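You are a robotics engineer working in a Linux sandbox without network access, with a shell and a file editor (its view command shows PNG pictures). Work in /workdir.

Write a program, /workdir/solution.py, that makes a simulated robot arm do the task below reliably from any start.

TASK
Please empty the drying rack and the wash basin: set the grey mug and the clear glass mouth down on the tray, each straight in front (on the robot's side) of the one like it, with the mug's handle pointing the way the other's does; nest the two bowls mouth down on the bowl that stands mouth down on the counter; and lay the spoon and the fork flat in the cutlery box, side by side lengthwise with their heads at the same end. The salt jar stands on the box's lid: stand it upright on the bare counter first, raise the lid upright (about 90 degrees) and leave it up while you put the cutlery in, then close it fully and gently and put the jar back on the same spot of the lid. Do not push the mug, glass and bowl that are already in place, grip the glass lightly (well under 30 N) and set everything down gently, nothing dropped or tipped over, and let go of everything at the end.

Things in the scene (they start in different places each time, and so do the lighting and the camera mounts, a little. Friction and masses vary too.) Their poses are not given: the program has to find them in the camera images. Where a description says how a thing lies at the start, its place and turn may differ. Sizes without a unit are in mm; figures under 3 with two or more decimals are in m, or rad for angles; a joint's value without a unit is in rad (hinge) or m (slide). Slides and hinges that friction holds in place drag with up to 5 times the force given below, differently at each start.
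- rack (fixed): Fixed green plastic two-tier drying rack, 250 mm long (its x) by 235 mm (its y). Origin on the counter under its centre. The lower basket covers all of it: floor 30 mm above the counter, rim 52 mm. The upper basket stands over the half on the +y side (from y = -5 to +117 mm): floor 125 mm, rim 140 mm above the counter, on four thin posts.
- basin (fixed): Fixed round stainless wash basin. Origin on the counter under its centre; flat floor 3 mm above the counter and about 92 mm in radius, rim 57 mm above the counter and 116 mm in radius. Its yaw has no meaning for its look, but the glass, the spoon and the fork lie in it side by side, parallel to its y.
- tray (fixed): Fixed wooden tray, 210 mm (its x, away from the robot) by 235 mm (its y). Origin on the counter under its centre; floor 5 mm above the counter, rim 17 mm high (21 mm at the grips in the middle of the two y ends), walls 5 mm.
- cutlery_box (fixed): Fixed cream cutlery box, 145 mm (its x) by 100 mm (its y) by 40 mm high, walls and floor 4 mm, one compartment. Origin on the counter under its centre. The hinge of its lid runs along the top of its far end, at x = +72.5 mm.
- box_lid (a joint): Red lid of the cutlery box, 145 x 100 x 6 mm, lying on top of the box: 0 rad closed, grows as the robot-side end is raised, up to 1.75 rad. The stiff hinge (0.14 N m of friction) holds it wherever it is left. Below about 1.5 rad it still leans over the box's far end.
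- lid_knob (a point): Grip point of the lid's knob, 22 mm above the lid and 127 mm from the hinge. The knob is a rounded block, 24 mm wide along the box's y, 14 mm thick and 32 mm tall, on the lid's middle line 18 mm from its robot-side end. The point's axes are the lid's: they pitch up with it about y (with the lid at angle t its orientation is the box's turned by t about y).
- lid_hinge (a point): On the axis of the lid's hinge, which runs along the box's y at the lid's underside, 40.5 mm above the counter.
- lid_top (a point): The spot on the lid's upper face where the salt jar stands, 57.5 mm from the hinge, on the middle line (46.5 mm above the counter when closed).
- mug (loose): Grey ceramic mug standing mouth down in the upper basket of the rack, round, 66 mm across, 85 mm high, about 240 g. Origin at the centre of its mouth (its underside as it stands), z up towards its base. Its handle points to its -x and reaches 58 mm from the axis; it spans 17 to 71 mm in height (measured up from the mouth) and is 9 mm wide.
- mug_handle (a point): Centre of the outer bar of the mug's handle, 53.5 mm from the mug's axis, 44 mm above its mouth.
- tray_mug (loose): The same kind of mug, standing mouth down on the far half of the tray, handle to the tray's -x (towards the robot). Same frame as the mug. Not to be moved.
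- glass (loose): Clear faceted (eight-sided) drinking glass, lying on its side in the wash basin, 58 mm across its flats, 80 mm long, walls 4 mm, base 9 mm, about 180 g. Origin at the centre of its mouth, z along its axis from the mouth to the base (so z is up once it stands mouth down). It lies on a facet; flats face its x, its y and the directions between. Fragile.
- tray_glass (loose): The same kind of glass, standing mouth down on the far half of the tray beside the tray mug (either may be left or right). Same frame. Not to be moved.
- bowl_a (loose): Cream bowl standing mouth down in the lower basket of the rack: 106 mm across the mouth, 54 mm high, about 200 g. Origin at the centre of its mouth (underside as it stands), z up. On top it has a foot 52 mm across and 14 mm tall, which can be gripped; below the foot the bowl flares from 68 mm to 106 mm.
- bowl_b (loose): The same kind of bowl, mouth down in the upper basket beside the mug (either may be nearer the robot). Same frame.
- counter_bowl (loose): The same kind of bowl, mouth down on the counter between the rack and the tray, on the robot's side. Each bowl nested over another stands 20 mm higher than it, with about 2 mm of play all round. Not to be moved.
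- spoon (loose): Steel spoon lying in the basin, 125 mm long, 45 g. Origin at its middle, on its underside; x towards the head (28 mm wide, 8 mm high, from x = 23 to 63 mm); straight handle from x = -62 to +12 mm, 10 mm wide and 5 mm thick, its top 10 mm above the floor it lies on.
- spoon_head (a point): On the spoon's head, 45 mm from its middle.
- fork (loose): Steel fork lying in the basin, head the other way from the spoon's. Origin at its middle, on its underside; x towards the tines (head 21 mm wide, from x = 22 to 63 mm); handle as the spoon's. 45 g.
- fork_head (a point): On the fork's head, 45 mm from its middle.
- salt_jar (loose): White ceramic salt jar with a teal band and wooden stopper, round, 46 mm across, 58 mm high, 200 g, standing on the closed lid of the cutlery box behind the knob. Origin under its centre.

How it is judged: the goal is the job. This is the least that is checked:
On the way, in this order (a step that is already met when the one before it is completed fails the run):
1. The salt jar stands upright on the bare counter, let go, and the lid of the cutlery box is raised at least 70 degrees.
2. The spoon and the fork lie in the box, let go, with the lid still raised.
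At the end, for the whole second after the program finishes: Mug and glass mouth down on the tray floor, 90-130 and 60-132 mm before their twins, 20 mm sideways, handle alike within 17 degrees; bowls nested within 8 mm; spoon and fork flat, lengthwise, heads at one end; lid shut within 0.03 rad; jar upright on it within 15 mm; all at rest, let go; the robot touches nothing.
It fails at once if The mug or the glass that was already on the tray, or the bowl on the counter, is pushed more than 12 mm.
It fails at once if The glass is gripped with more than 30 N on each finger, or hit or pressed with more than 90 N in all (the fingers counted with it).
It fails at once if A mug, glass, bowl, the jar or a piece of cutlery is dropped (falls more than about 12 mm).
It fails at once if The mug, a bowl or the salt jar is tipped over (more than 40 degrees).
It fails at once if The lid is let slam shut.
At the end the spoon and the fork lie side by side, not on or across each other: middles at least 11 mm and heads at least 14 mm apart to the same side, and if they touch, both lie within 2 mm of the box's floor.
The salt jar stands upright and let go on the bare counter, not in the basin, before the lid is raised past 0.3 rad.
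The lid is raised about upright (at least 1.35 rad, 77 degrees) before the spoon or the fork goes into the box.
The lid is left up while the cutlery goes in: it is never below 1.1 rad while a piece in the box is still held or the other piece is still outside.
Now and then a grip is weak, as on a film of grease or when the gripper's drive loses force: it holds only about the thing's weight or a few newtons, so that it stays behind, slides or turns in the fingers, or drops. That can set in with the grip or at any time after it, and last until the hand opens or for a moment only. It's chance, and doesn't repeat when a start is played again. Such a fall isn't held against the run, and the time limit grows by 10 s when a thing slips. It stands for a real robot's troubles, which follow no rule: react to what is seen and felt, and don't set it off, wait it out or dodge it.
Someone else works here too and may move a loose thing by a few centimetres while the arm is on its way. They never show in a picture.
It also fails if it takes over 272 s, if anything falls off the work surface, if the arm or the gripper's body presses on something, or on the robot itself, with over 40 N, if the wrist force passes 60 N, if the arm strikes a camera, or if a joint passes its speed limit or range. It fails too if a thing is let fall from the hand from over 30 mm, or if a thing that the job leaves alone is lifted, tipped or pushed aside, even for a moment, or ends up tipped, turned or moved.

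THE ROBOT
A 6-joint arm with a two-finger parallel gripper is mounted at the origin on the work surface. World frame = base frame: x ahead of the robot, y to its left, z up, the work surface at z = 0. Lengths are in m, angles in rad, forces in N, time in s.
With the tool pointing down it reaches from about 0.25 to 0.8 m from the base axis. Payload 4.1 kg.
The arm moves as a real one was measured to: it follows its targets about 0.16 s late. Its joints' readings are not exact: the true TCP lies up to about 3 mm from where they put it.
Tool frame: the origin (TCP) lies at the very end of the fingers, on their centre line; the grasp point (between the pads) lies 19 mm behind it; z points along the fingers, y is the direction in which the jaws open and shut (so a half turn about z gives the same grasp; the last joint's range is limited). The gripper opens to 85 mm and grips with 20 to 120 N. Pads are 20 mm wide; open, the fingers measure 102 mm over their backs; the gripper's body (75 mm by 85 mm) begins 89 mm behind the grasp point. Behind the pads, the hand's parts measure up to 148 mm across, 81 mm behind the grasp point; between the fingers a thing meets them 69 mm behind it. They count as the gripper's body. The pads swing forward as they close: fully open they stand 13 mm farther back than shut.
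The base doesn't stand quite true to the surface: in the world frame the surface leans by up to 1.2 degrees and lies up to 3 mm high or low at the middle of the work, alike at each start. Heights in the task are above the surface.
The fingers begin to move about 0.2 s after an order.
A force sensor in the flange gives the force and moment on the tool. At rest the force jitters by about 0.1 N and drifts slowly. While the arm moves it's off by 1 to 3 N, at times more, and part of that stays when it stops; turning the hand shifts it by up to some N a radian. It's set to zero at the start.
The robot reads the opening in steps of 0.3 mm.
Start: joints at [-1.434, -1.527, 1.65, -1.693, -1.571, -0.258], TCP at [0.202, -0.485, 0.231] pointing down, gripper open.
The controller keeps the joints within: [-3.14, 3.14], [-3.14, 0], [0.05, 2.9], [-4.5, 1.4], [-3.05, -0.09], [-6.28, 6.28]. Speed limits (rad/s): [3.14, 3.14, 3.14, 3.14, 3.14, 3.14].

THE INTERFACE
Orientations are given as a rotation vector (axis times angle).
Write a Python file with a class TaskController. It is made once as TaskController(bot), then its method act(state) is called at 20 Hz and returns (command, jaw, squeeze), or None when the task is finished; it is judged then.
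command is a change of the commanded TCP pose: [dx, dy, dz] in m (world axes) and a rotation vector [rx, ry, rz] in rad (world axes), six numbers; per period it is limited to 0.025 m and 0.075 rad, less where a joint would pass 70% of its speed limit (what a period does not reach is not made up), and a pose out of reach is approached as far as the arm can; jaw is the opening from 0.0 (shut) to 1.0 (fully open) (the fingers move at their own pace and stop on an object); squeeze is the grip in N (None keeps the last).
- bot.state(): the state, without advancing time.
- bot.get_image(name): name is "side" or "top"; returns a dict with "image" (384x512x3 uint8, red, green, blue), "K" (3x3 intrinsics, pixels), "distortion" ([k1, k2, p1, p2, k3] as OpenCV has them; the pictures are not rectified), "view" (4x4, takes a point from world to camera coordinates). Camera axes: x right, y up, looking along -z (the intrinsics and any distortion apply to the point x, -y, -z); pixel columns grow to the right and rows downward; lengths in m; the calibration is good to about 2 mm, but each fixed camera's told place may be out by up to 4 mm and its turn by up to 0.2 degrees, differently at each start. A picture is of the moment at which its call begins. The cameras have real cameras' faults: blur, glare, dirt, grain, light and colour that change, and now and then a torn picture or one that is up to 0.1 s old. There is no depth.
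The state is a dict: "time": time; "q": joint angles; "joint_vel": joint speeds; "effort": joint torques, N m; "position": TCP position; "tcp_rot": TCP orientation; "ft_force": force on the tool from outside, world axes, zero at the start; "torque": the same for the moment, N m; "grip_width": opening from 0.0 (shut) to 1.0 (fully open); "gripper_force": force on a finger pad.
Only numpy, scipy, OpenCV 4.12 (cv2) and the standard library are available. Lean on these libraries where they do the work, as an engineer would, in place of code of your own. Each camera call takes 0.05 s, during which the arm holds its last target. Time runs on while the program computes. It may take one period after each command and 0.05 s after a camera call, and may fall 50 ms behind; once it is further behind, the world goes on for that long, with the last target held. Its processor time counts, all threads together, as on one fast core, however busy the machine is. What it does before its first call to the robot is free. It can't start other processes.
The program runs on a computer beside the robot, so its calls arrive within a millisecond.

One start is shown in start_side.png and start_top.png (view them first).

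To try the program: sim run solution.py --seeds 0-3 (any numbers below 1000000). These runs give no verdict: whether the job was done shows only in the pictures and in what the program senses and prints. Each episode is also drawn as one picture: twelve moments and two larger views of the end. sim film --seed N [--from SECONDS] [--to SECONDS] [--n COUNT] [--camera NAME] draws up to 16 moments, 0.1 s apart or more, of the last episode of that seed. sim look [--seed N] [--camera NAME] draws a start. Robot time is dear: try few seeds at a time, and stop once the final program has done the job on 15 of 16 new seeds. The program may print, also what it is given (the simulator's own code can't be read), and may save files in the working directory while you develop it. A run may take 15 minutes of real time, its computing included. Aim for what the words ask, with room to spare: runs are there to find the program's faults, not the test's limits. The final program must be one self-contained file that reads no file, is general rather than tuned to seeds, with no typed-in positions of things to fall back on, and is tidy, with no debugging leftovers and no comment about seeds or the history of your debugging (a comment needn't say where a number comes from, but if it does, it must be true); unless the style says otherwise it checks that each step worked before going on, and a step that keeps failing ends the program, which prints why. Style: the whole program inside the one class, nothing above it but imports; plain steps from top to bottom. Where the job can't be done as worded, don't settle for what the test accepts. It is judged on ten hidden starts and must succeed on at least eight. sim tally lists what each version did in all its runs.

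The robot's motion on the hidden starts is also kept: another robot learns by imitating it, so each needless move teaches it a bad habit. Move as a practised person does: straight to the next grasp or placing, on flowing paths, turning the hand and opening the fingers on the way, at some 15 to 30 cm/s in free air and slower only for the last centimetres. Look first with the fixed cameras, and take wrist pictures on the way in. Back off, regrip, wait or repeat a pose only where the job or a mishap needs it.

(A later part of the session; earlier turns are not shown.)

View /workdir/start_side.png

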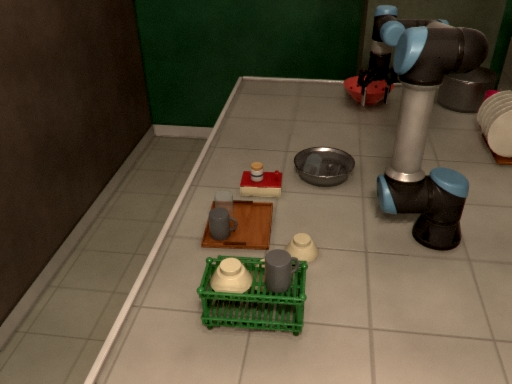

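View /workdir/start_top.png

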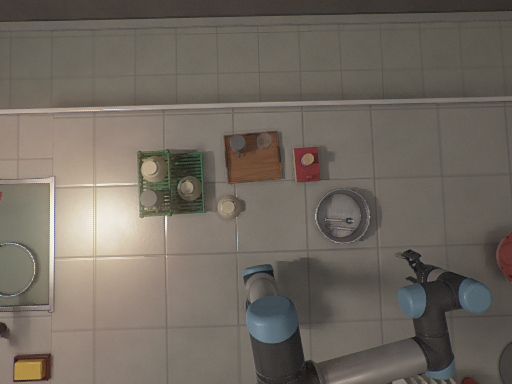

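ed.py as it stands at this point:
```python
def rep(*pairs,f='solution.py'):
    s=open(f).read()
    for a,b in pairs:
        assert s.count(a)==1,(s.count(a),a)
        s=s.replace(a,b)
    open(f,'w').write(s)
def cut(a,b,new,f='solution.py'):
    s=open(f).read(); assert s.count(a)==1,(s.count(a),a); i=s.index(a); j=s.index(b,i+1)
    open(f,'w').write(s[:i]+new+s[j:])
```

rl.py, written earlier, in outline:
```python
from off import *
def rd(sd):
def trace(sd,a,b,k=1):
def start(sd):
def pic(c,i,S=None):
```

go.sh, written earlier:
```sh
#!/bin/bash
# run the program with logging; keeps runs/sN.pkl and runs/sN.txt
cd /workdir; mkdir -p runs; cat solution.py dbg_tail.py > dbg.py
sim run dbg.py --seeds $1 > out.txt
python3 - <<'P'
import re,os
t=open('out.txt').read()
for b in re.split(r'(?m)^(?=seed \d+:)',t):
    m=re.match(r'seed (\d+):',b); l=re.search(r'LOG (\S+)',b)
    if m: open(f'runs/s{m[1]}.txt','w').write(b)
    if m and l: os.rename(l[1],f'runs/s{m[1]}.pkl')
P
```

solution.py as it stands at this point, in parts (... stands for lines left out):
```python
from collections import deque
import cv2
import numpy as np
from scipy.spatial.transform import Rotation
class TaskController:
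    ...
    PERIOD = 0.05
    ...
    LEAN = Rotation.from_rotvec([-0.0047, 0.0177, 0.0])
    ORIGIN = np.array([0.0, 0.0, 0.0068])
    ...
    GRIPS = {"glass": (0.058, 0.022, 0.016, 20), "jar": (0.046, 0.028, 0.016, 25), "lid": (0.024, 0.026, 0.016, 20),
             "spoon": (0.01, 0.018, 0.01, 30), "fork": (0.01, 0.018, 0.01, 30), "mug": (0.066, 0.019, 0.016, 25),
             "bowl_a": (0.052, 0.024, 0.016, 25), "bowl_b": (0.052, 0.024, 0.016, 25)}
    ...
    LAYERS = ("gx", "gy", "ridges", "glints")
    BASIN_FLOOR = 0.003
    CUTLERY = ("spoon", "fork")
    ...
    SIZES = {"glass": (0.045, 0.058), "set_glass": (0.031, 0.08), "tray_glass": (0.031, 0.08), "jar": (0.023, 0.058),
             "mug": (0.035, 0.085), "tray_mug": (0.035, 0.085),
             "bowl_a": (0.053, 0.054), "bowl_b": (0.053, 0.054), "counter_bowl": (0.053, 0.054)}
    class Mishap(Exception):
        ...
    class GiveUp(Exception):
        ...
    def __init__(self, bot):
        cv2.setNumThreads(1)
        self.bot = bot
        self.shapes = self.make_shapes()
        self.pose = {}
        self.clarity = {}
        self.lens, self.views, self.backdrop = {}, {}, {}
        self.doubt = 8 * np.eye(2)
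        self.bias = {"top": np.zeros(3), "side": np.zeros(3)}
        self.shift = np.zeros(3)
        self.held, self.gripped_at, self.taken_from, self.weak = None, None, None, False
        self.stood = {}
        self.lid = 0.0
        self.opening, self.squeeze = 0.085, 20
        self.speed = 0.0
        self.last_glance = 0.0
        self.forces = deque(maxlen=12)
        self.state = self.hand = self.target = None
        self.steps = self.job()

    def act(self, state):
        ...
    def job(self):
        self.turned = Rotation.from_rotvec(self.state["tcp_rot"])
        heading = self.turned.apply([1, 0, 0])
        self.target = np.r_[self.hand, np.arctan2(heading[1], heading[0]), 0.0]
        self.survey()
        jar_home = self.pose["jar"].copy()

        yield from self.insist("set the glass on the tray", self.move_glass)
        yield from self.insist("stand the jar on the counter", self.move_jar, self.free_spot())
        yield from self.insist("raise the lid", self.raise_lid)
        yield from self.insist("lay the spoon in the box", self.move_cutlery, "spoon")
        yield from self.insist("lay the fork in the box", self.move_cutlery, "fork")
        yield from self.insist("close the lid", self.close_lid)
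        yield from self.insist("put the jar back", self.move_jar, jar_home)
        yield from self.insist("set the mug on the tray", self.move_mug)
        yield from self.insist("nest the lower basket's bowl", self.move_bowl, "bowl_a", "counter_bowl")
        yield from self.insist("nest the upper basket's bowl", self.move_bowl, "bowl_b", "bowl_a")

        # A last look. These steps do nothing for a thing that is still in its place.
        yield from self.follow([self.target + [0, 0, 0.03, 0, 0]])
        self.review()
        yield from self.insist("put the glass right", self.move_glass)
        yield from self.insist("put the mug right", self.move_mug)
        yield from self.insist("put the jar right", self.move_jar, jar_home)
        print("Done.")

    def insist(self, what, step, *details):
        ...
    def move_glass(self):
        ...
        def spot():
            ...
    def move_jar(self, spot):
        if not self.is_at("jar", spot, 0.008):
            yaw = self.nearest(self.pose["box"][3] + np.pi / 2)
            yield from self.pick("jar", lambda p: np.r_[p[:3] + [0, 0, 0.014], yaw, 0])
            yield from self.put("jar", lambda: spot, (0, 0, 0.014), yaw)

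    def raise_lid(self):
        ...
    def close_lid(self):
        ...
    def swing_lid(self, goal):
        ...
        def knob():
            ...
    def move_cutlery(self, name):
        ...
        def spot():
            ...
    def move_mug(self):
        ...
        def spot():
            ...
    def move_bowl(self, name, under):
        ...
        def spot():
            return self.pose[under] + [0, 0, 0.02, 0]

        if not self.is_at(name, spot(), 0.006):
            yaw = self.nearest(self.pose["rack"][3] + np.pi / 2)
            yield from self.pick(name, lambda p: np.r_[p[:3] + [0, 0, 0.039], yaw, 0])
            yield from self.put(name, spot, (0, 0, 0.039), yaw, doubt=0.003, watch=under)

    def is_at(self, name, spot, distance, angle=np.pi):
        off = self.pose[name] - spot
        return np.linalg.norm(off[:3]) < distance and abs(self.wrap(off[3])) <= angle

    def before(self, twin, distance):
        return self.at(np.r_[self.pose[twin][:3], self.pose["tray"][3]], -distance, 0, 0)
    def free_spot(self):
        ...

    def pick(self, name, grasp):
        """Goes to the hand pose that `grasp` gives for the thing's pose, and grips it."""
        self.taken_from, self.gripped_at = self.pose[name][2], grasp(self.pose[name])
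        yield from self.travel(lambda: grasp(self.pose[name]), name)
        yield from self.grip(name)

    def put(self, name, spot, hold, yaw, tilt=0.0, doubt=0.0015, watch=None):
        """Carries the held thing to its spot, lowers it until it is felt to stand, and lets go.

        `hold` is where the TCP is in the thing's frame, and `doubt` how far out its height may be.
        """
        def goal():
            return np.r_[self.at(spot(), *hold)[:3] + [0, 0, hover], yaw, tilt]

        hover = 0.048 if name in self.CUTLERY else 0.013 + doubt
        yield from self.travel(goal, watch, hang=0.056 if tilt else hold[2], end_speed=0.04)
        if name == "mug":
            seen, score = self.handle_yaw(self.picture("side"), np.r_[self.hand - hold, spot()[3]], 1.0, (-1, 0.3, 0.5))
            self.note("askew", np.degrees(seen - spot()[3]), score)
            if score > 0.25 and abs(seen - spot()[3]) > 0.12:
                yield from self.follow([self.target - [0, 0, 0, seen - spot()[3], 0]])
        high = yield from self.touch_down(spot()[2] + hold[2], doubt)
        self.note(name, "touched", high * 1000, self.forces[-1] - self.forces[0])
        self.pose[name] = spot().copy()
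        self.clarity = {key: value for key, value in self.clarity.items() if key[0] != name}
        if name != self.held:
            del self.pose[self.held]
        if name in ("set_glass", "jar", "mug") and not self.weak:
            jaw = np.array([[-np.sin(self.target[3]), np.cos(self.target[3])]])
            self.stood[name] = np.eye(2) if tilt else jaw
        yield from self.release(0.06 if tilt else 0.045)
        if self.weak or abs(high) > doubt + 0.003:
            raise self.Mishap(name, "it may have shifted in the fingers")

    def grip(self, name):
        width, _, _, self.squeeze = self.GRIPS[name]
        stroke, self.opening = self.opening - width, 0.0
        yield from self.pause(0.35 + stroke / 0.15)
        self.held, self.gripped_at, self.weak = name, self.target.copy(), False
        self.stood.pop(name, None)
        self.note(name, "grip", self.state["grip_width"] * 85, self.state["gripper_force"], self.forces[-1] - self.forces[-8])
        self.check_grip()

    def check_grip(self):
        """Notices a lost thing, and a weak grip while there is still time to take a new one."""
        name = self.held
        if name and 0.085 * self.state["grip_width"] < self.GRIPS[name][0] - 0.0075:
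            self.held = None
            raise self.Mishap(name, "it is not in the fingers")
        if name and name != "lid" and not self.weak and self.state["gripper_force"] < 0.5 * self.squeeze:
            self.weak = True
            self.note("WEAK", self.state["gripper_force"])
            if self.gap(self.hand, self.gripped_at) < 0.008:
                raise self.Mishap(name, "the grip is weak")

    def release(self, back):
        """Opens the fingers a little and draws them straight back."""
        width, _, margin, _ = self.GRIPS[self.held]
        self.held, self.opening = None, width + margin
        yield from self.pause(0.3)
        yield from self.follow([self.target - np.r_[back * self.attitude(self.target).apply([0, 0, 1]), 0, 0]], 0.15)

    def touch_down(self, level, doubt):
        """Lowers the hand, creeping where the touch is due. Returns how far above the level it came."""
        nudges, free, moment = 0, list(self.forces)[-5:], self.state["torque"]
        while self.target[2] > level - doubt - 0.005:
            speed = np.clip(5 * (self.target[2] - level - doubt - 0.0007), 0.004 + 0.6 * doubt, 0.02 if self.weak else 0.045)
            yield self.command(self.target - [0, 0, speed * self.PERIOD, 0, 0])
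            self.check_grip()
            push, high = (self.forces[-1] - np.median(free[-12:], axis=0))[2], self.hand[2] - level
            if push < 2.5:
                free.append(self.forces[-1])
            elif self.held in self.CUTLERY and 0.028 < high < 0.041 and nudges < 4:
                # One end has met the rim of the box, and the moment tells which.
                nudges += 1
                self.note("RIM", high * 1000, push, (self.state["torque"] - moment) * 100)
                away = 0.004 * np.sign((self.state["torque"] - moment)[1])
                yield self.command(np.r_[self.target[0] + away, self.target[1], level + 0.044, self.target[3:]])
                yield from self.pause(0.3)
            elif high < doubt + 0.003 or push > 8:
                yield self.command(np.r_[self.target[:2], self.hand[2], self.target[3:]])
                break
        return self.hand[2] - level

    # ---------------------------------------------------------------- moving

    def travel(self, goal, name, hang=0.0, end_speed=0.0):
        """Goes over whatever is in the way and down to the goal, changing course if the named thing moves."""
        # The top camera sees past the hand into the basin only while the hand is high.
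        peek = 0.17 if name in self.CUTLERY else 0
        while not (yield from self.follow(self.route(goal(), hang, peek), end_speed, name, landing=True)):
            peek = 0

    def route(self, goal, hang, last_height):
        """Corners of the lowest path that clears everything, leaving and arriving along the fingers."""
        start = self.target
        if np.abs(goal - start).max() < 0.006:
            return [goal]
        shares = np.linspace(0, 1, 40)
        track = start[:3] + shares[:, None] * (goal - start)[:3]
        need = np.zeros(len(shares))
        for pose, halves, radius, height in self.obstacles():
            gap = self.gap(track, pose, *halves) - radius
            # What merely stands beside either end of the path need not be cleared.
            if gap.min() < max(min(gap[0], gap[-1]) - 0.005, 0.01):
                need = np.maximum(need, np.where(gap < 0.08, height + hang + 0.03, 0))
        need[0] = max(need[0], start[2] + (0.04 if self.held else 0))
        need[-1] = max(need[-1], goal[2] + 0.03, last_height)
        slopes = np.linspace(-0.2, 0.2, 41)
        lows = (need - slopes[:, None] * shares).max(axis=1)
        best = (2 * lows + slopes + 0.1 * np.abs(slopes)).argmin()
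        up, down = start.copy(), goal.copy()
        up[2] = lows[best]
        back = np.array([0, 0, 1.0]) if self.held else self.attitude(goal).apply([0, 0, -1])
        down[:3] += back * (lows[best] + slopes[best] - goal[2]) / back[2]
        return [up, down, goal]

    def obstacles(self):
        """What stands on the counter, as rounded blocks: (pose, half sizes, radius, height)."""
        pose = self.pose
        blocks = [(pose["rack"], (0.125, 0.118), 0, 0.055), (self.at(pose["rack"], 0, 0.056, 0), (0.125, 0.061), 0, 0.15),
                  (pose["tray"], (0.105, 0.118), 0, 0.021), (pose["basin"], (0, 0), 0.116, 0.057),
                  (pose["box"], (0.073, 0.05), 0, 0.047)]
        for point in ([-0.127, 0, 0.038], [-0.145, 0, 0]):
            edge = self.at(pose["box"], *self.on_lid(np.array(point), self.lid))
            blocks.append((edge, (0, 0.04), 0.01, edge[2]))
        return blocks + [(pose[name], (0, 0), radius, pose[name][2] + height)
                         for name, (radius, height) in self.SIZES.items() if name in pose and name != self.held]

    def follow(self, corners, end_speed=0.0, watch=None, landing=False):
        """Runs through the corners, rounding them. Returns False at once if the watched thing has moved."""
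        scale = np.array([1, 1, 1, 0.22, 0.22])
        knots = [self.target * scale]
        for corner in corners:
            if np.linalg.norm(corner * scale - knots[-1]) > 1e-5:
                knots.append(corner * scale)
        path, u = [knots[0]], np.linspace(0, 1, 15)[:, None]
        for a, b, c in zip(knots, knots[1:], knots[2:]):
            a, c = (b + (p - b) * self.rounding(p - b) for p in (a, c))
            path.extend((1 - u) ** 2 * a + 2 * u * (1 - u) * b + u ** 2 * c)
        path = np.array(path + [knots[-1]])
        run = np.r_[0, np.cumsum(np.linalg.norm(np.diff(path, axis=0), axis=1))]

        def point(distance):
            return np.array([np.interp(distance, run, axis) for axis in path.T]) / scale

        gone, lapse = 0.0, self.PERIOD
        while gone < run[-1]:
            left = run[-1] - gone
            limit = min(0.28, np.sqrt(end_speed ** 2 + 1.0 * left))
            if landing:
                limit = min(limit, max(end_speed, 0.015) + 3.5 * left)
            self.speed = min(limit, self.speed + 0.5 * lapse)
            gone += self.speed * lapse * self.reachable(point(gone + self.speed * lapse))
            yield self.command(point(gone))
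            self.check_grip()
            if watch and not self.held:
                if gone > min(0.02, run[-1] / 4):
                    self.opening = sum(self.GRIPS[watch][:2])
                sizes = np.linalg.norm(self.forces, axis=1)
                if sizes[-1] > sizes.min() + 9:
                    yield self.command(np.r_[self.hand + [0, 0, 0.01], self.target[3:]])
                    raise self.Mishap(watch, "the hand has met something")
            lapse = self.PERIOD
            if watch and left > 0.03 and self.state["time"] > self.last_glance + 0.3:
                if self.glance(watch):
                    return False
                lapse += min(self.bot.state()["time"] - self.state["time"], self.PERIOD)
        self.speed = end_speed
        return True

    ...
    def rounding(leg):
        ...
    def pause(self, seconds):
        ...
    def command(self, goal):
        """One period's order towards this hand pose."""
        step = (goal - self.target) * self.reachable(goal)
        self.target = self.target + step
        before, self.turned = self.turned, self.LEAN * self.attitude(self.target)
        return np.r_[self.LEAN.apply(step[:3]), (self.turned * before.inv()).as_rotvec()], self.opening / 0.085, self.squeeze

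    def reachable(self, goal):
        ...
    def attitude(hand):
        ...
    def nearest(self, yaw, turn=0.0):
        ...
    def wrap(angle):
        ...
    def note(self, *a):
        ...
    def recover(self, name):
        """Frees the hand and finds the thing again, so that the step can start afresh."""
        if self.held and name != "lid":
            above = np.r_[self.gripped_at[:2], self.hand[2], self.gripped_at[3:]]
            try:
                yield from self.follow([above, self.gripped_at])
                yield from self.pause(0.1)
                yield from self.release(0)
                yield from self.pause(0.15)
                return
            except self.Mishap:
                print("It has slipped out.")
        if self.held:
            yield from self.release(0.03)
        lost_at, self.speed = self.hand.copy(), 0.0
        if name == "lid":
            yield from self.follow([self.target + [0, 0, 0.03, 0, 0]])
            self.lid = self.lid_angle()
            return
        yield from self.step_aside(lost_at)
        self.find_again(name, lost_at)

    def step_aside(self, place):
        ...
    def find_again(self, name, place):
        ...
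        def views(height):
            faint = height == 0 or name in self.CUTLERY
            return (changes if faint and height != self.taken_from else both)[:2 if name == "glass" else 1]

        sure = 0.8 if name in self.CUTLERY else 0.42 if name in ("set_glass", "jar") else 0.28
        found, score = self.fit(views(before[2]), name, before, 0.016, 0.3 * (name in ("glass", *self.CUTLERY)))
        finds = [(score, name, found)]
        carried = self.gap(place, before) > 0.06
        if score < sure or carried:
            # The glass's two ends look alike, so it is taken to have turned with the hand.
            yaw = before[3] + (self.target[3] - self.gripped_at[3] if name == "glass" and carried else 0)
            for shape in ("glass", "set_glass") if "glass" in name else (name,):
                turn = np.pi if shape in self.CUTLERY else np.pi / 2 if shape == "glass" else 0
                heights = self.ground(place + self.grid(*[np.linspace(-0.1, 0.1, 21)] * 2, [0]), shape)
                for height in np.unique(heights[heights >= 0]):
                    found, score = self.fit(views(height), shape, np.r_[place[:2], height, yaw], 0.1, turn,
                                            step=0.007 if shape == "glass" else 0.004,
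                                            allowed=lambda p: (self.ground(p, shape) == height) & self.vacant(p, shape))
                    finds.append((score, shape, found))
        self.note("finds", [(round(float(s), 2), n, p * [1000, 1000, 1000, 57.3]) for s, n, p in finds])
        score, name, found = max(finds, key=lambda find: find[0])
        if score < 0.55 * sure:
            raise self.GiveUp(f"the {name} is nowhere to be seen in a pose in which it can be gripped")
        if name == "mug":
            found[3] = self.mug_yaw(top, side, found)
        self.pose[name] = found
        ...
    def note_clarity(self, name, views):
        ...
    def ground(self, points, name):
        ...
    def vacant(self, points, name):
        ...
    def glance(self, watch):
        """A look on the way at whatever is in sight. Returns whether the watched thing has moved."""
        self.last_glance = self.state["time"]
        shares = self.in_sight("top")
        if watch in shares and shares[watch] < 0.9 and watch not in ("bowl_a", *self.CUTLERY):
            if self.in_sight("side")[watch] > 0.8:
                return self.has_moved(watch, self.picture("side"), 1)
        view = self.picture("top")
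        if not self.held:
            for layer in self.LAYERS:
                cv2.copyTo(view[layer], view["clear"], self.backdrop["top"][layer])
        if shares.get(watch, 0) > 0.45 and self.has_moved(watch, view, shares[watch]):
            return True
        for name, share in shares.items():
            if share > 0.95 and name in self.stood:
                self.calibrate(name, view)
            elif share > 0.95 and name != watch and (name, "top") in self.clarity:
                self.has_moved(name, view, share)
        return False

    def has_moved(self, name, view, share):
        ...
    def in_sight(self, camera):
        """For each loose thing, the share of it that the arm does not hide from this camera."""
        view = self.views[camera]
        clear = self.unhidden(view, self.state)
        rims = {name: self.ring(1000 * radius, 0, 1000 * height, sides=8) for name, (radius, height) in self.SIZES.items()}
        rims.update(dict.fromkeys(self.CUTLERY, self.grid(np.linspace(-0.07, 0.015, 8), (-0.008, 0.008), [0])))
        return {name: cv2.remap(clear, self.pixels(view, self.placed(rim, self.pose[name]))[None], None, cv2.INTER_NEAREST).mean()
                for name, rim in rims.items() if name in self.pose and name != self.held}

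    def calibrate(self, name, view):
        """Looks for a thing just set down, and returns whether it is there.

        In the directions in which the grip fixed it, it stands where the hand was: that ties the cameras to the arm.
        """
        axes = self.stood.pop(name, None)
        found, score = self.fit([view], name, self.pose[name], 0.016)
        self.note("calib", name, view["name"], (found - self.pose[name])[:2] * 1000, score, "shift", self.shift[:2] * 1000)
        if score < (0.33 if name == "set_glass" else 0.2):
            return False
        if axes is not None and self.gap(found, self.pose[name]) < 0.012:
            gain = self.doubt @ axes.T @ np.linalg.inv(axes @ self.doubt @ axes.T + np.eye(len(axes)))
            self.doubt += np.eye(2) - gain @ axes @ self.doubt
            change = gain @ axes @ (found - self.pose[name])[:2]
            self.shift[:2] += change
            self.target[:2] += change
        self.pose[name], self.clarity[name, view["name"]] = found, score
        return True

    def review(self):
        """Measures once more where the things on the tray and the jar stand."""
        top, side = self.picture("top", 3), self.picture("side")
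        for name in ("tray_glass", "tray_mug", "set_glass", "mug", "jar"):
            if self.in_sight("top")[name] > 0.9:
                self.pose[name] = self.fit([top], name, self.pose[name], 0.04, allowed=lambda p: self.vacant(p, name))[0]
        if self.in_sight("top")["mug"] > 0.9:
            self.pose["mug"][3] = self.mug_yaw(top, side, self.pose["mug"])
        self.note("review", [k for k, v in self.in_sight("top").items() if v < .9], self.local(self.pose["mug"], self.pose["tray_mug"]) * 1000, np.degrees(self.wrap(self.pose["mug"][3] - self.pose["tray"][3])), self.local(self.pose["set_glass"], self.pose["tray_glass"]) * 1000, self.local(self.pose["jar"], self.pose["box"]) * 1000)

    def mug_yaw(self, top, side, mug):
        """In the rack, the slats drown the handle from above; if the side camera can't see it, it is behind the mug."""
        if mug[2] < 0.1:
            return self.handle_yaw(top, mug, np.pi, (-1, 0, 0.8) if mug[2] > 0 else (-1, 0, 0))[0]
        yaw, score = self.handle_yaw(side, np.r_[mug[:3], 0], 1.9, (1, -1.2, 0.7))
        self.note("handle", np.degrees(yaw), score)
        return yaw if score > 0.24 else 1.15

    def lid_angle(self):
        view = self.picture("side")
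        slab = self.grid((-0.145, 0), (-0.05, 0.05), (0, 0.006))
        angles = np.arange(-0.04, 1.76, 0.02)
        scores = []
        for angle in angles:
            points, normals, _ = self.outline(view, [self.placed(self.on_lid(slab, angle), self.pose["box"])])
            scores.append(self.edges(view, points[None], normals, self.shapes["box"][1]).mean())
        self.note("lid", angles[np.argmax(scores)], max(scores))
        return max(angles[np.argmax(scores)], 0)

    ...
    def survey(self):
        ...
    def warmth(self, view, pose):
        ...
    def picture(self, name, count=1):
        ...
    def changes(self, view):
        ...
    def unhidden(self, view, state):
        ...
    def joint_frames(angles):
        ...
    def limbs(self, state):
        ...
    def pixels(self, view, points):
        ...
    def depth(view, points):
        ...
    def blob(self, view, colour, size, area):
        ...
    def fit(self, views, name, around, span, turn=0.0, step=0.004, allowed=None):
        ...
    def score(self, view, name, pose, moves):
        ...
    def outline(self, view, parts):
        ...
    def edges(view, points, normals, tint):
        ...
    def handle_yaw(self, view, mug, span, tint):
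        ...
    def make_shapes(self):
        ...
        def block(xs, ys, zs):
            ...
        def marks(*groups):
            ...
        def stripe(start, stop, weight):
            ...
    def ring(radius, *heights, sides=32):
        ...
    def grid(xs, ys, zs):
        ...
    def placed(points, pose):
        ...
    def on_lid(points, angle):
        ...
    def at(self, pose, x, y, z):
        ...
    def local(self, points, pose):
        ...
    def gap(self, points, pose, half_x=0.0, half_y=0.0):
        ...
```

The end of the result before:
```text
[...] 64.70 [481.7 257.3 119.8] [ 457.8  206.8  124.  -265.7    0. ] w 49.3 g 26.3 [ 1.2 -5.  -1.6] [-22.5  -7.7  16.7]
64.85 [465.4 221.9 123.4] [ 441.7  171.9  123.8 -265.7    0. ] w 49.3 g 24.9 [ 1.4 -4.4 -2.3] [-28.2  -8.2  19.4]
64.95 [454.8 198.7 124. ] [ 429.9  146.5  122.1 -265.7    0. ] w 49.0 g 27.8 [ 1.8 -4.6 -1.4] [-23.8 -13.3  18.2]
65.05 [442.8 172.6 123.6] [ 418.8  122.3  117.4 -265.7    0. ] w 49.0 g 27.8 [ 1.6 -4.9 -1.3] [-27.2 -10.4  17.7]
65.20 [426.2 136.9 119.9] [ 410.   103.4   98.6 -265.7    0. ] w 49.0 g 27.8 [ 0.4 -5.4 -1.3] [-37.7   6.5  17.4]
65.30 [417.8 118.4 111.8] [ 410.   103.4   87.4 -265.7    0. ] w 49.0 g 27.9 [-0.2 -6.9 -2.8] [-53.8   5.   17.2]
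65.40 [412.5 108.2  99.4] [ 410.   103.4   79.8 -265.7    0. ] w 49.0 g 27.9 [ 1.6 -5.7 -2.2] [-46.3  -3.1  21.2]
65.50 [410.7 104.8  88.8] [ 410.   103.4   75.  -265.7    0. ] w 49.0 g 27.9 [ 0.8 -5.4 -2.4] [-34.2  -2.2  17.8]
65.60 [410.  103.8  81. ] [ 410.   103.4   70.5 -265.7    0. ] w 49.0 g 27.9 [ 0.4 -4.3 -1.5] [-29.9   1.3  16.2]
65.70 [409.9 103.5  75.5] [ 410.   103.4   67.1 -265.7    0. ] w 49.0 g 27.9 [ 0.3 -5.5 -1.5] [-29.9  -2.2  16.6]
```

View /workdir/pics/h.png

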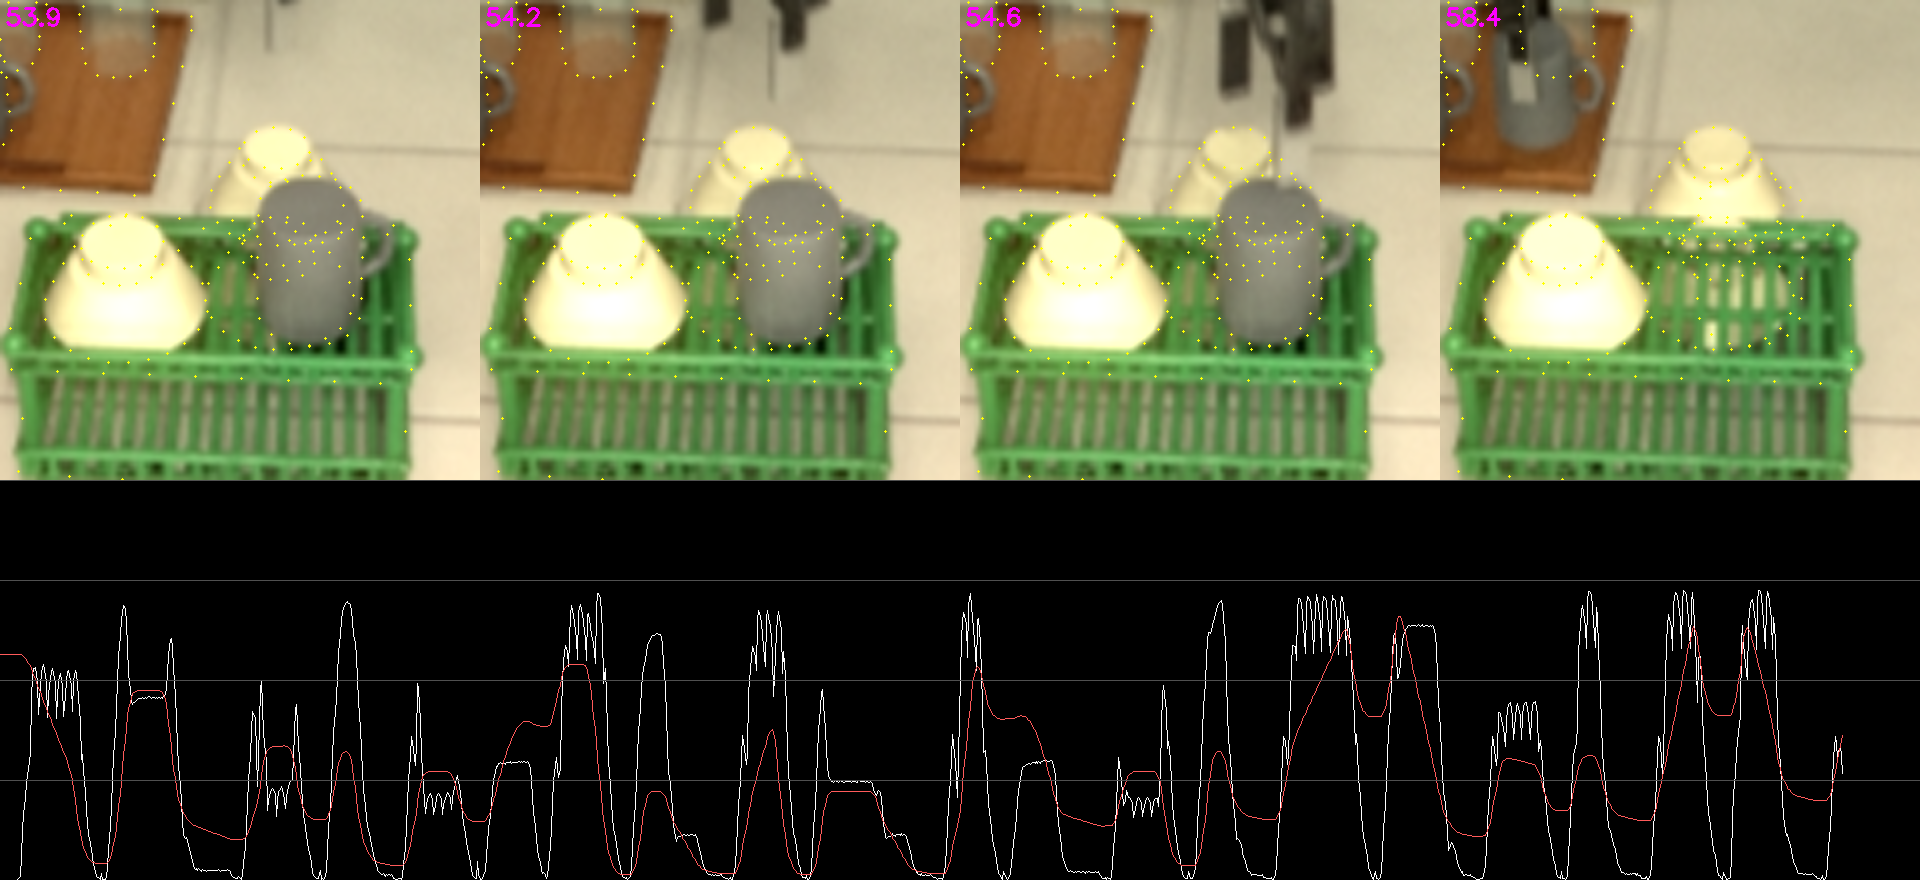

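```bash
cd /workdir; python3 - <<'E'
from ed import *
cut("        # A last look.",'        print("Done.")','''        yield from self.follow([self.target + [0, 0, 0.04, 0, 0]])
        yield from self.insist("leave everything in its place", self.last_look, jar_home)
''')
rep(('''    def is_at(''','''    def last_look(self, jar_home):
        """Measures once more how the glass, the mug and the jar stand, and puts right any that is out."""
        top, shares = self.picture("top", 3), self.in_sight("top")
        for name in ("tray_glass", "tray_mug", "set_glass", "mug", "jar"):
            if shares.get(name, 0) > 0.95:
                self.has_moved(name, top, 1)
                self.calibrate(name, top)
        if "set_glass" in self.pose: self.note("review", [k for k, v in self.in_sight("top").items() if v < .95], self.local(self.pose["mug"], self.before("tray_mug", 0)) * 1000, np.degrees(self.wrap(self.pose["mug"][3] - self.pose["tray"][3])), self.local(self.pose["set_glass"], self.before("tray_glass", 0)) * 1000, self.local(self.pose["jar"], self.pose["box"]) * 1000)
        began = self.state["time"]
        yield from self.move_glass()
        yield from self.move_mug()
        yield from self.move_jar(jar_home)
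        if self.state["time"] > began:
            raise self.Mishap("mug", "something had to be put right")

    def is_at('''),
('''            yaw = self.nearest(self.pose["box"][3] + np.pi / 2)
''','''            # On its way off the lid it is gripped along the box, the direction in which the cutlery has least room.
            yaw = self.nearest(self.pose["box"][3] + (np.pi / 2 if spot[2] == 0 else 0))
'''))
cut("    def review(","    def mug_yaw(","")
cut("    def mug_yaw(","    def lid_angle(",'''    def mug_yaw(self, top, side, mug):
        """In the rack, the slats drown the handle from above; if the side camera can't see it, it is behind the mug."""
        if mug[2] < 0.01:
            by_twin = self.gap(mug, self.before("tray_mug", 0.1)) < 0.03
            return self.handle_yaw(top, np.r_[mug[:3], 0], 2.4 if by_twin else np.pi, (-1, 0, 0.8 if mug[2] else 0))[0]
        yaw, score = self.handle_yaw(side if mug[2] > 0.1 else top, np.r_[mug[:3], 0], 1.9, (1, -1.2, 0.7))
        self.note("handle", np.degrees(yaw), score)
        return yaw if score > 0.24 else 1.15

''')
cut("    def put(","    # ---------------------------------------------------------------- moving",'''    def put(self, name, spot, hold, yaw, tilt=0.0, doubt=0.0015, watch=None):
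        """Carries the held thing to its spot, lowers it until it is felt to stand, and lets go.

        `hold` is where the TCP is in the thing's frame, and `doubt` how far out its height may be.
        """
        def goal():
            hover = 0.048 if name in self.CUTLERY else doubt + (0.028 if self.slipped else 0.013)
            return np.r_[self.at(spot(), *hold)[:3] + [0, 0, hover], yaw, tilt]

        yield from self.travel(goal, watch, hang=0.056 if tilt else hold[2], end_speed=0.04)
        level = spot()[2] + hold[2]
        yield from self.touch_down(level - doubt - 0.005, level + doubt)
        high = self.hand[2] - level
        self.note(name, "touched", high * 1000, self.forces[-1] - self.forces[0], self.state["gripper_force"])
        self.pose[name] = spot().copy()
        self.clarity = {key: value for key, value in self.clarity.items() if key[0] != name}
        if name != self.held:
            del self.pose[self.held]
        if name in ("set_glass", "jar", "mug"):
            jaw = np.array([[-np.sin(yaw), np.cos(yaw)]])
            self.stood[name] = np.eye(2) if tilt and not self.slipped else jaw
        yield from self.release(0.06 if tilt else 0.045)
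        if abs(high) > doubt + 0.003 or (self.slipped and name in self.CUTLERY):
            raise self.Mishap(name, "it has shifted in the fingers")

    def grip(self, name):
        width, _, _, self.squeeze = self.GRIPS[name]
        stroke, self.opening = self.opening - width, 0.0
        yield from self.pause(0.35 + stroke / 0.15)
        self.held, self.gripped_at, self.slipped = name, self.target.copy(), False
        self.pad_force = self.state["gripper_force"]
        self.stood.pop(name, None)
        self.note(name, "grip", self.state["grip_width"] * 85, self.state["gripper_force"], self.forces[-1] - self.forces[-8])
        self.check_grip()

    def check_grip(self):
        """Notices a lost thing, a slip, and a weak grip while there is still time to take a new one."""
        name, force = self.held, self.state["gripper_force"]
        if name and 0.085 * self.state["grip_width"] < self.GRIPS[name][0] - 0.0075:
            self.held = None
            raise self.Mishap(name, "it is not in the fingers")
        if name and name != "lid":
            if not self.slipped and abs(force - self.pad_force) > 2: self.note("SLIP", force, self.hand * 1000)
            self.slipped |= abs(force - self.pad_force) > 2
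            if force < 0.6 * self.squeeze and self.rising and self.gap(self.hand, self.gripped_at) < 0.005:
                raise self.Mishap(name, "the grip is weak")

    def release(self, back):
        """Opens the fingers a little and draws them straight back."""
        width, _, margin, _ = self.GRIPS[self.held]
        self.held, self.opening = None, width + margin
        yield from self.pause(0.3)
        yield from self.follow([self.target - np.r_[back * self.attitude(self.target).apply([0, 0, 1]), 0, 0]], 0.2)

    def touch_down(self, lowest, due):
        """Lowers the hand, creeping below the height at which the touch is due, until it is pushed back."""
        cutlery, start_x = self.held in self.CUTLERY, self.target[0]
        free, moment, nudges = list(self.forces)[-5:], self.state["torque"], [0.004, 0.008, 0.012, 0]
        creep = min(0.003 + 0.27 * (due - lowest), 0.011)
        while self.target[2] > lowest:
            speed = np.clip(5 * (self.target[2] - due - 0.0007), creep, 0.018 if self.slipped else 0.045)
            yield self.command(self.target - [0, 0, speed * self.PERIOD, 0, 0])
            self.check_grip()
            push, early = (self.forces[-1] - np.median(free[-12:], axis=0))[2], self.hand[2] - due
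            if push < 2.5:
                free.append(self.forces[-1])
            elif cutlery and 0.026 < early < 0.038 and nudges:
                # One end has met the rim of the box, and the moment tells which.
                self.note("RIM", early * 1000, push, (self.state["torque"] - moment) * 100)
                away = nudges.pop(0) * np.sign((self.state["torque"] - moment)[1])
                yield self.command(np.r_[start_x + away, self.target[1], due + 0.042, self.target[3:]])
                yield from self.pause(0.3)
            elif early < 0.003 or push > (18 if cutlery else 8):
                yield self.command(np.r_[self.target[:2], self.hand[2], self.target[3:]])
                return

''')
cut("    def route(","    def obstacles(",'''    def route(self, goal, hang, last_height):
        """Corners of the lowest arch that clears everything, with the held thing hanging this far below the TCP."""
        start, entry = self.target, goal.copy()
        if np.abs(goal - start).max() < 0.006:
            return [goal]
        entry[:3] += self.attitude(goal).apply([0, 0, -0.09]) if goal[4] and not self.held else [0, 0, 0.03]
        track = np.linspace(start, entry, 40)
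        need = track[:, 2].copy()
        need[0] += 0.04 if self.held and start[2] < self.gripped_at[2] + 0.01 else 0
        need[-1] = max(need[-1], last_height)
        for pose, halves, radius, height in self.obstacles():
            gap = self.gap(track, pose, *halves) - radius
            # What merely stands beside either end of the path need not be cleared.
            if gap.min() < max(min(gap[0], gap[-1]) - 0.005, 0.02):
                need = np.maximum(need, np.where(gap < 0.08, height + hang + 0.03, 0))
        track[:, 2] = need
        profile = np.float32([*enumerate(1000 * need), (0, -100), (39, -100)])
        arch = np.sort(cv2.convexHull(profile.round(), returnPoints=False)[:, 0])[:-2]
        arch = cv2.approxPolyDP(profile[arch] * np.float32([10, 1]), 3, False)[:, 0, 0] / 10
        return [*track[arch.round().astype(int)], goal]

''')
cut("        if self.held and name != \"lid\":\n            above","        if self.held:\n            yield from self.release(0.03)",'''        if self.held and name != "lid":
            stop = np.r_[self.gripped_at[:2], self.hand[2] + 0.008, self.gripped_at[3:]]
            yield self.command(stop)
            yield self.command(stop)
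            yield from self.pause(0.25)
            try:
                yield from self.touch_down(self.gripped_at[2], self.hand[2])
                self.note("put back", (self.hand[2] - self.gripped_at[2]) * 1000)
                self.held, self.opening = None, sum(self.GRIPS[name][:2])
                yield from self.pause(0.45)
                return
            except self.Mishap:
                print("It has slipped out.")
''')
rep(("self.taken_from, self.weak = None, None, None, False","self.taken_from = None, None, None\n        self.pad_force, self.slipped, self.rising = 0.0, False, False"),
("        self.target = self.target + step\n","        self.target, self.rising = self.target + step, step[2] > 0.001\n"),
("self.shift = np.zeros(3)","self.shift = np.array([0.001, -0.002, 0])"),
('''            yield self.command(point(gone))
            self.check_grip()
''','''            yield self.command(point(gone))
            self.check_grip()
            if landing and self.slipped > slipped and left > 0.03:
                return False
'''),("gone, lapse = 0.0, self.PERIOD","gone, lapse, slipped = 0.0, self.PERIOD, self.slipped"),
("limit = min(0.28,","limit = min(0.26,"),
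("if watch and left > 0.03 and self.state[\"time\"] > self.last_glance + 0.3:","if watch and left > 0.03 and self.state[\"time\"] > self.last_glance + (0.25 if left < 0.25 else 0.55):"),
("axes.T + np.eye(len(axes)))","axes.T + len(axes) * np.eye(len(axes)))"),
('''        self.pose[name], self.clarity[name, view["name"]] = found, score
''','''        if name == "mug":
            found[3] = self.mug_yaw(view, None, found)
        self.pose[name], self.clarity[name, view["name"]] = found, score
'''),
('''        rims.update(dict''','''        rims["mug"] = np.r_[rims["mug"], self.grid([-0.058], (-0.02, 0.02), [0.05])]
        rims.update(dict'''),
('            if share > 0.95 and name in self.stood:','            if share > 0.95 and name in self.stood and not self.held:'))
E
python3 -c "
from rl import *
c,I,S=start(6); P=c.pose
for a,b,h,hd in((np.r_[.2,-.48,.23,-1.1,0],np.r_[P['glass'][:3]+[0,0,.013],0,.6],0,None),(np.r_[P['mug'][:3]+[0,0,.038],0,0],np.r_[c.before('tray_mug',.107)[:3]+[0,0,.05],1,0],.038,'mug'),(np.r_[P['bowl_a'][:3]+[0,0,.038],0,0],np.r_[P['counter_bowl'][:3]+[0,0,.075],0,0],.038,'bowl_a'),(np.r_[P['jar'][:3]+[0,0,.058],0,0],np.r_[P['mug'][:3]+[0,0,.038],0,0],0,None)):
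  c.target=c.gripped_at=a;c.held=hd;print(np.array([a]+c.route(b,h,0))*1000)
"; ./go.sh 8-11; grep -v -E "calib tray|  glance" out.txt
```

```text
[[  200.   -480.    230.  -1100.      0. ]
 [  200.   -480.    230.  -1100.      0. ]
 [  493.9  -279.9    91.      0.    600. ]
 [  443.1  -279.9    16.      0.    600. ]]
[[ 544.1  453.4  163.     0.     0. ]
 [ 544.1  453.4  218.     0.     0. ]
 [ 554.7  314.8  218.   359.     0. ]
 [ 573.8   67.3   89.  1000.     0. ]
 [ 573.8   67.3   55.  1000.     0. ]]
[[549.  339.5  68.    0.    0. ]
 [549.  339.5 123.    0.    0. ]
 [435.9 118.3 122.    0.    0. ]
 [435.9 118.3  75.    0.    0. ]]
[[ 627.6 -158.2  104.5    0.     0. ]
 [ 627.6 -158.2  134.5    0.     0. ]
 [ 559.1  343.6  240.     0.     0. ]
 [ 544.1  453.4  240.     0.     0. ]
 [ 544.1  453.4  163.     0.     0. ]]
seed 8: ran (73.16 s, 0.31 s of it while the program computed)
  peaks (forces smoothed over 0.04 s; joint_speed as a share of its limit): {'wrist_N': 20.78, 'joint_speed': 0.57}
  printed:
    LOG runs/19783977029.pkl
    0.0 handle 23.49 0.66
    2.8    search glass side [ 1.  -5.8] 0.35 0.37 0.52 1
    3.9 glass grip 56.76 22.72 [0.6 0.2 2.6]
    9.1 set_glass touched -1.73 [-0.3  0.2 10.2] 23.03
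    9.9 calib set_glass top [ 0.5 -1.5] 0.78 shift [ 1. -2.]
    11.1    search jar top [ 2.  -0.5] 0.31 0.31 0.62 0.75
    13.1 jar grip 44.43 25.76 [0.  0.4 3.3]
    15.9 jar touched 0.52 [-0.2  0.9  8.5] 26.50
    19.4 lid grip 22.65 22.54 [-5.6 14.5 12.2]
    21.7 swing 1.65 [-0.3  1.9  1.1] -4.77 -4.27 155.19
    22.3 lid 1.58 0.87
    22.4 calib jar top [-2.2  0. ] 0.72 shift [ 1.4 -3.2]
    25.3 spoon grip 6.88 31.96 [0.4 0.5 2.4]
    29.2 spoon touched -0.08 [-0.8  0.1  6.4] 32.30
    32.6 fork grip 6.88 32.13 [-0.4  0.1  1.7]
    37.6 fork touched -0.03 [-1.   0.3  5. ] 32.48
    38.3 lid 1.58 0.86
    40.5 lid grip 22.36 22.94 [-0.4  9.3  4.4]
    43.7 swing -0.06 [-1.7  2.2  0.6] 4.29 9.34 57.51
    44.4 lid 0.02 1.12
    46.3 jar grip 44.43 25.33 [0.2 0.6 5.2]
    49.2 jar touched 0.22 [-0.9  0.6  4.7] 26.19
    51.2 calib jar top [ 0.8 -1.5] 0.89 shift [-0.2 -3.2]
    54.0 mug grip 64.50 30.28 [-0.2 -0.7  3.6]
    58.0 mug touched 0.56 [-1.8  0.2  7.6] 30.45
    60.2 calib mug top [-0.8 -1. ] 0.47 shift [-0.2 -4.3]
    61.8 bowl_a grip 49.59 26.43 [-0.1 -0.9  5.2]
    64.5 bowl_a touched 0.62 [-1.4  0.1  8.1] 26.76
    67.4 bowl_b grip 49.30 26.72 [-0.2 -0.4  5.1]
    68.9    search bowl_a top [ 1.5 -2. ] 0.11 0.12 0.20 0.50
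    70.7 bowl_b touched 0.56 [-2.2 -0.5 11.1] 27.08
    71.7 calib set_glass top [ 0.  -0.3] 0.80 shift [-0.3 -5. ]
    71.7 calib mug top [-0.5  0.8] 0.55 shift [-0.3 -5. ]
    71.7 calib jar top [0.2 0. ] 0.92 shift [-0.3 -5. ]
    71.7 review ['bowl_a', 'bowl_b', 'counter_bowl'] [-109.     0.9    0. ] -0.29 [-101.4   -1.2    0. ] [19.  -3.9 46.5]
    Done.
seed 9: ran (85.74 s, 0.34 s of it while the program computed)
  peaks (forces smoothed over 0.04 s; joint_speed as a share of its limit): {'wrist_N': 18.65, 'joint_speed': 0.57}
  printed:
    LOG runs/19783963747.pkl
    0.0 handle -100.84 0.11
    3.7 glass grip 56.76 22.02 [ 0.3 -0.1  2.6]
    10.4 set_glass touched -6.57 [-1.  -0.   4.9] 22.10
    11.2 calib set_glass top [2.  4.3] 0.64 shift [ 1. -2.]
    12.4    search jar side [1.2 6. ] 0.60 0.63 0.86 1
    14.3 jar grip 44.43 26.13 [0.6 0.3 2.6]
    14.5 SLIP 9.35 [ 624.9 -187.2   61.4]
    14.5 s, trying to stand the jar on the counter: the grip is weak.
    16.5 put back 0.81
    17.6 jar grip 43.86 26.61 [0.3 0.6 2.8]
    20.4 jar touched 0.47 [-1.7  1.5  7.8] 26.90
    22.3    search mug top [6.5 7. ] 0.22 0.28 0.33 1.00
    23.8 lid grip 22.36 23.37 [-1.3 -2.2  2.2]
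    26.1 swing 1.65 [ 0.2 -0.4  0.6] -6.84 -5.71 154.74
    26.8 lid 1.58 0.74
    26.9 calib jar top [0.8 1.3] 0.68 shift [2.6 1.4]
    29.9 spoon grip 6.88 32.02 [-0.2  1.3  2. ]
    34.0 spoon touched -0.03 [-2.1  0.6  7.4] 32.35
    36.1    search mug top [2. 5.] 0.23 0.27 0.33 1.00
    37.6 fork grip 6.88 32.07 [-0.3  0.2  2.5]
    38.2 SLIP 1.91 [ 405.3 -290.2   50.5]
    38.2 s, trying to lay the fork in the box: the grip is weak.
    43.3 put back 3.24
    44.4 fork grip 6.88 32.05 [-0.4  0.5  2.5]
    49.2 fork touched -0.06 [-1.  -0.   5.4] 32.30
    49.9 lid 1.58 0.72
    52.1 lid grip 22.07 23.25 [ 0.7 -6.1  2. ]
    55.7 swing -0.08 [-2.8 -0.5  0.9] 6.41 13.78 55.90
    56.4 lid -0.02 1.02
    58.3 jar grip 43.86 26.38 [0.  0.1 5.4]
    61.2 jar touched 0.21 [-1.4 -0.5  5.1] 26.27
    63.2 calib jar top [1.  0.8] 0.86 shift [3.2 1.4]
    65.8 mug grip 64.50 28.88 [0.2 0.  4.2]
    69.9 mug touched 0.50 [-0.5  1.3  7.3] 28.99
    72.3 calib mug top [1. 3.] 0.48 shift [3.2 2. ]
    73.6 bowl_a grip 49.30 26.72 [0.3 0.4 5.4]
    76.6 bowl_a touched 0.62 [-1.8  0.1 10.4] 27.05
    79.8 bowl_b grip 49.30 27.13 [ 1.2 -0.4  3.8]
    83.2 bowl_b touched 0.69 [-1.  -1.1  7. ] 27.20
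    84.3 calib set_glass top [-1.2  0.3] 0.72 shift [3.5 3.9]
    84.3 calib mug top [-0.2  0.5] 0.49 shift [3.5 3.9]
    84.3 calib jar top [-1.   0.8] 0.85 shift [3.5 3.9]
    84.3 review ['bowl_a', 'bowl_b', 'counter_bowl'] [-107.8    3.9    0. ] 7.88 [-100.2    4.9    0. ] [18.   5.1 46.5]
    Done.
seed 10: ran (81.19 s, 0.34 s of it while the program computed)
  peaks (forces smoothed over 0.04 s; joint_speed as a share of its limit): {'wrist_N': 20.99, 'joint_speed': 0.47}
  printed:
    LOG runs/19783951973.pkl
    0.0 handle -22.63 0.72
    3.8 glass grip 56.76 21.27 [ 0.  -0.   3.7]
    9.9 set_glass touched 0.45 [-2.4  0.5  9.5] 22.44
    10.7 calib set_glass top [-3.   0.5] 0.79 shift [ 1. -2.]
    13.7 jar grip 44.43 26.15 [0.3 0.1 3.7]
    16.5 jar touched 0.58 [-1.   2.2  8.4] 26.44
    19.9 lid grip 22.36 23.63 [-0.9 -7.6  2.2]
    22.2 swing 1.65 [ 0.2 -0.9  0.8] -6.71 -5.41 154.77
    22.9 lid 1.58 0.75
    23.0 calib jar top [1.  0.3] 0.67 shift [-1.4 -1.6]
    25.9 spoon grip 6.88 31.94 [-1.   0.9  3.4]
    29.9 spoon touched -0.06 [-1.5  0.7  6.6] 32.19
    34.7 fork grip 6.88 32.05 [-0.5 -0.4  2.7]
    36.3 SLIP 2.05 [ 460.1 -246.1   89. ]
    40.7 fork touched 4.52 [-5.5  2.2 22.5] 37.36
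    41.4 s, trying to lay the fork in the box: it has shifted in the fingers.
    43.1 finds [(1.25, 'fork', array([ 601.6, -225.2,    4. ,  180. ]))]
    43.1 lid 1.58 0.76
    45.5 lid grip 22.36 22.82 [-0.1 -3.2  2.8]
    48.9 swing -0.07 [-2.5 -0.9  0.9] 6.14 11.68 57.12
    49.6 lid 0.00 1.04
    51.5 jar grip 44.43 25.16 [-0.7  1.1  8.4]
    54.4 jar touched 0.34 [-1.6  0.7  6.6] 26.27
    56.3 calib jar top [0.8 1. ] 0.84 shift [-0.7 -1.6]
    56.3    search fork top [ 61. -28.] -0.03 0.81 0.97 1.00
    56.3    search fork top [-9.2 55.5] 0.00 1.03 0.97 1.00
    56.3 s: the fork has moved.
    59.1 mug grip 64.50 29.41 [ 0.9 -0.4  4.9]
    62.6 mug touched 0.72 [-1.2 -0.6  6.7] 29.37
    66.1 bowl_a grip 49.59 26.32 [-0.8 -0.4  5.9]
    66.3 SLIP 10.09 [489.6 319.4  69.7]
    66.3 s, trying to nest the lower basket's bowl: the grip is weak.
    68.3 put back 0.92
    69.3 bowl_a grip 49.59 26.25 [-0.4 -0.3  5.4]
    72.1 bowl_a touched 0.57 [-3.4 -0.  13.1] 27.29
    72.9 calib mug top [0.5 1.3] 0.49 shift [-0.7 -0.8]
    75.3 bowl_b grip 49.30 27.14 [0.5 1.  4.8]
    78.7 bowl_b touched 0.71 [-1.2  0.4  7.6] 27.29
    79.7 calib set_glass top [-0.2  0. ] 0.89 shift [-0.6  0. ]
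    79.7 calib mug top [0.2 0.5] 0.47 shift [-0.6  0. ]
    79.7 calib jar top [0. 0.] 0.89 shift [-0.6  0. ]
    79.7 review ['bowl_a', 'bowl_b', 'counter_bowl'] [-106.6    1.8    0. ] -1.00 [-104.8    0.4    0. ] [20.2  3.7 46.5]
    Done.
seed 11: ran (76.99 s, 0.34 s of it while the program computed)
  peaks (forces smoothed over 0.04 s; joint_speed as a share of its limit): {'wrist_N': 18.91, 'joint_speed': 0.4}
  printed:
    LOG runs/19783992103.pkl
    0.0 handle -100.84 0.06
    3.4 glass grip 57.04 21.83 [ 0.1 -0.2  3.9]
    8.3 set_glass touched 1.70 [-0.8 -0.5  6.7] 21.69
    9.1 calib set_glass top [-2.2 -0.5] 0.70 shift [ 1. -2.]
    12.0 jar grip 44.43 26.00 [-0.4  0.3  3.5]
    14.8 jar touched 0.54 [-1.3  1.1 10.1] 26.49
    18.3 lid grip 22.65 22.19 [-4.3 10.   9.9]
    20.6 swing 1.65 [-0.   0.8  0.5] -7.34 -6.81 154.49
    21.3 lid 1.58 0.78
    21.4 calib jar top [ 1.  -0.5] 0.65 shift [-0.8 -2.4]
    24.5 spoon grip 6.88 31.97 [-0.7  0.7  3.4]
    28.6 spoon touched -0.15 [-2.   1.1  6.4] 32.25
    32.3 fork grip 6.88 32.01 [-0.3  0.8  2.6]
    37.3 fork touched -0.13 [-1.4  1.   6. ] 32.28
    38.0 lid 1.58 0.74
    40.2 lid grip 22.36 22.70 [-1.1  3.2  3.3]
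    43.7 swing -0.08 [-3.   1.5  1. ] 7.13 14.09 56.05
    44.4 lid 0.00 1.10
    46.4 jar grip 44.43 24.72 [-1.1  0.1  7.3]
    49.4 jar touched 0.09 [-0.5  1.6  6.2] 26.30
    51.3 calib jar top [ 0.8 -0.2] 0.91 shift [-0.1 -2.4]
    54.3 mug grip 64.50 29.38 [ 0.5 -0.3  4.5]
    58.1 mug touched 0.53 [-1.1  1.6  7.6] 29.51
    60.7 calib mug top [2.8 0.8] 0.37 shift [-0.1 -2.6]
    61.7 bowl_a grip 49.30 26.93 [ 0.3 -0.1  5.3]
    64.7 bowl_a touched 0.70 [-2.   0.8  8.8] 27.04
    67.8 bowl_b grip 49.30 27.33 [ 0.2 -0.2  4.8]
    68.0 SLIP 9.11 [582.8 423.1 164.7]
    68.0 s, trying to nest the upper basket's bowl: the grip is weak.
    70.0 put back 0.60
    71.0 bowl_b grip 49.30 27.18 [0.4 0.4 3.7]
    74.5 bowl_b touched 0.56 [-3.7 -0.6 11.9] 27.69
    75.5 calib set_glass top [-0.2 -0.3] 0.81 shift [-0.1 -2.1]
    75.5 calib mug top [0.5 0.3] 0.46 shift [-0.1 -2.1]
    75.5 calib jar top [ 0.  -0.8] 0.89 shift [-0.1 -2.1]
    75.5 review ['bowl_a', 'bowl_b', 'counter_bowl'] [-104.     0.8    0. ] -7.16 [-103.7   -0.5    0. ] [13.3  1.8 46.5]
    Done.
seed 8 drawn, picture: /workdir/pics/film_42_8.png
seed 9 drawn, picture: /workdir/pics/film_42_9.png
seed 10 drawn, picture: /workdir/pics/film_42_10.png
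seed 11 drawn, picture: /workdir/pics/film_42_11.png
4 run
```

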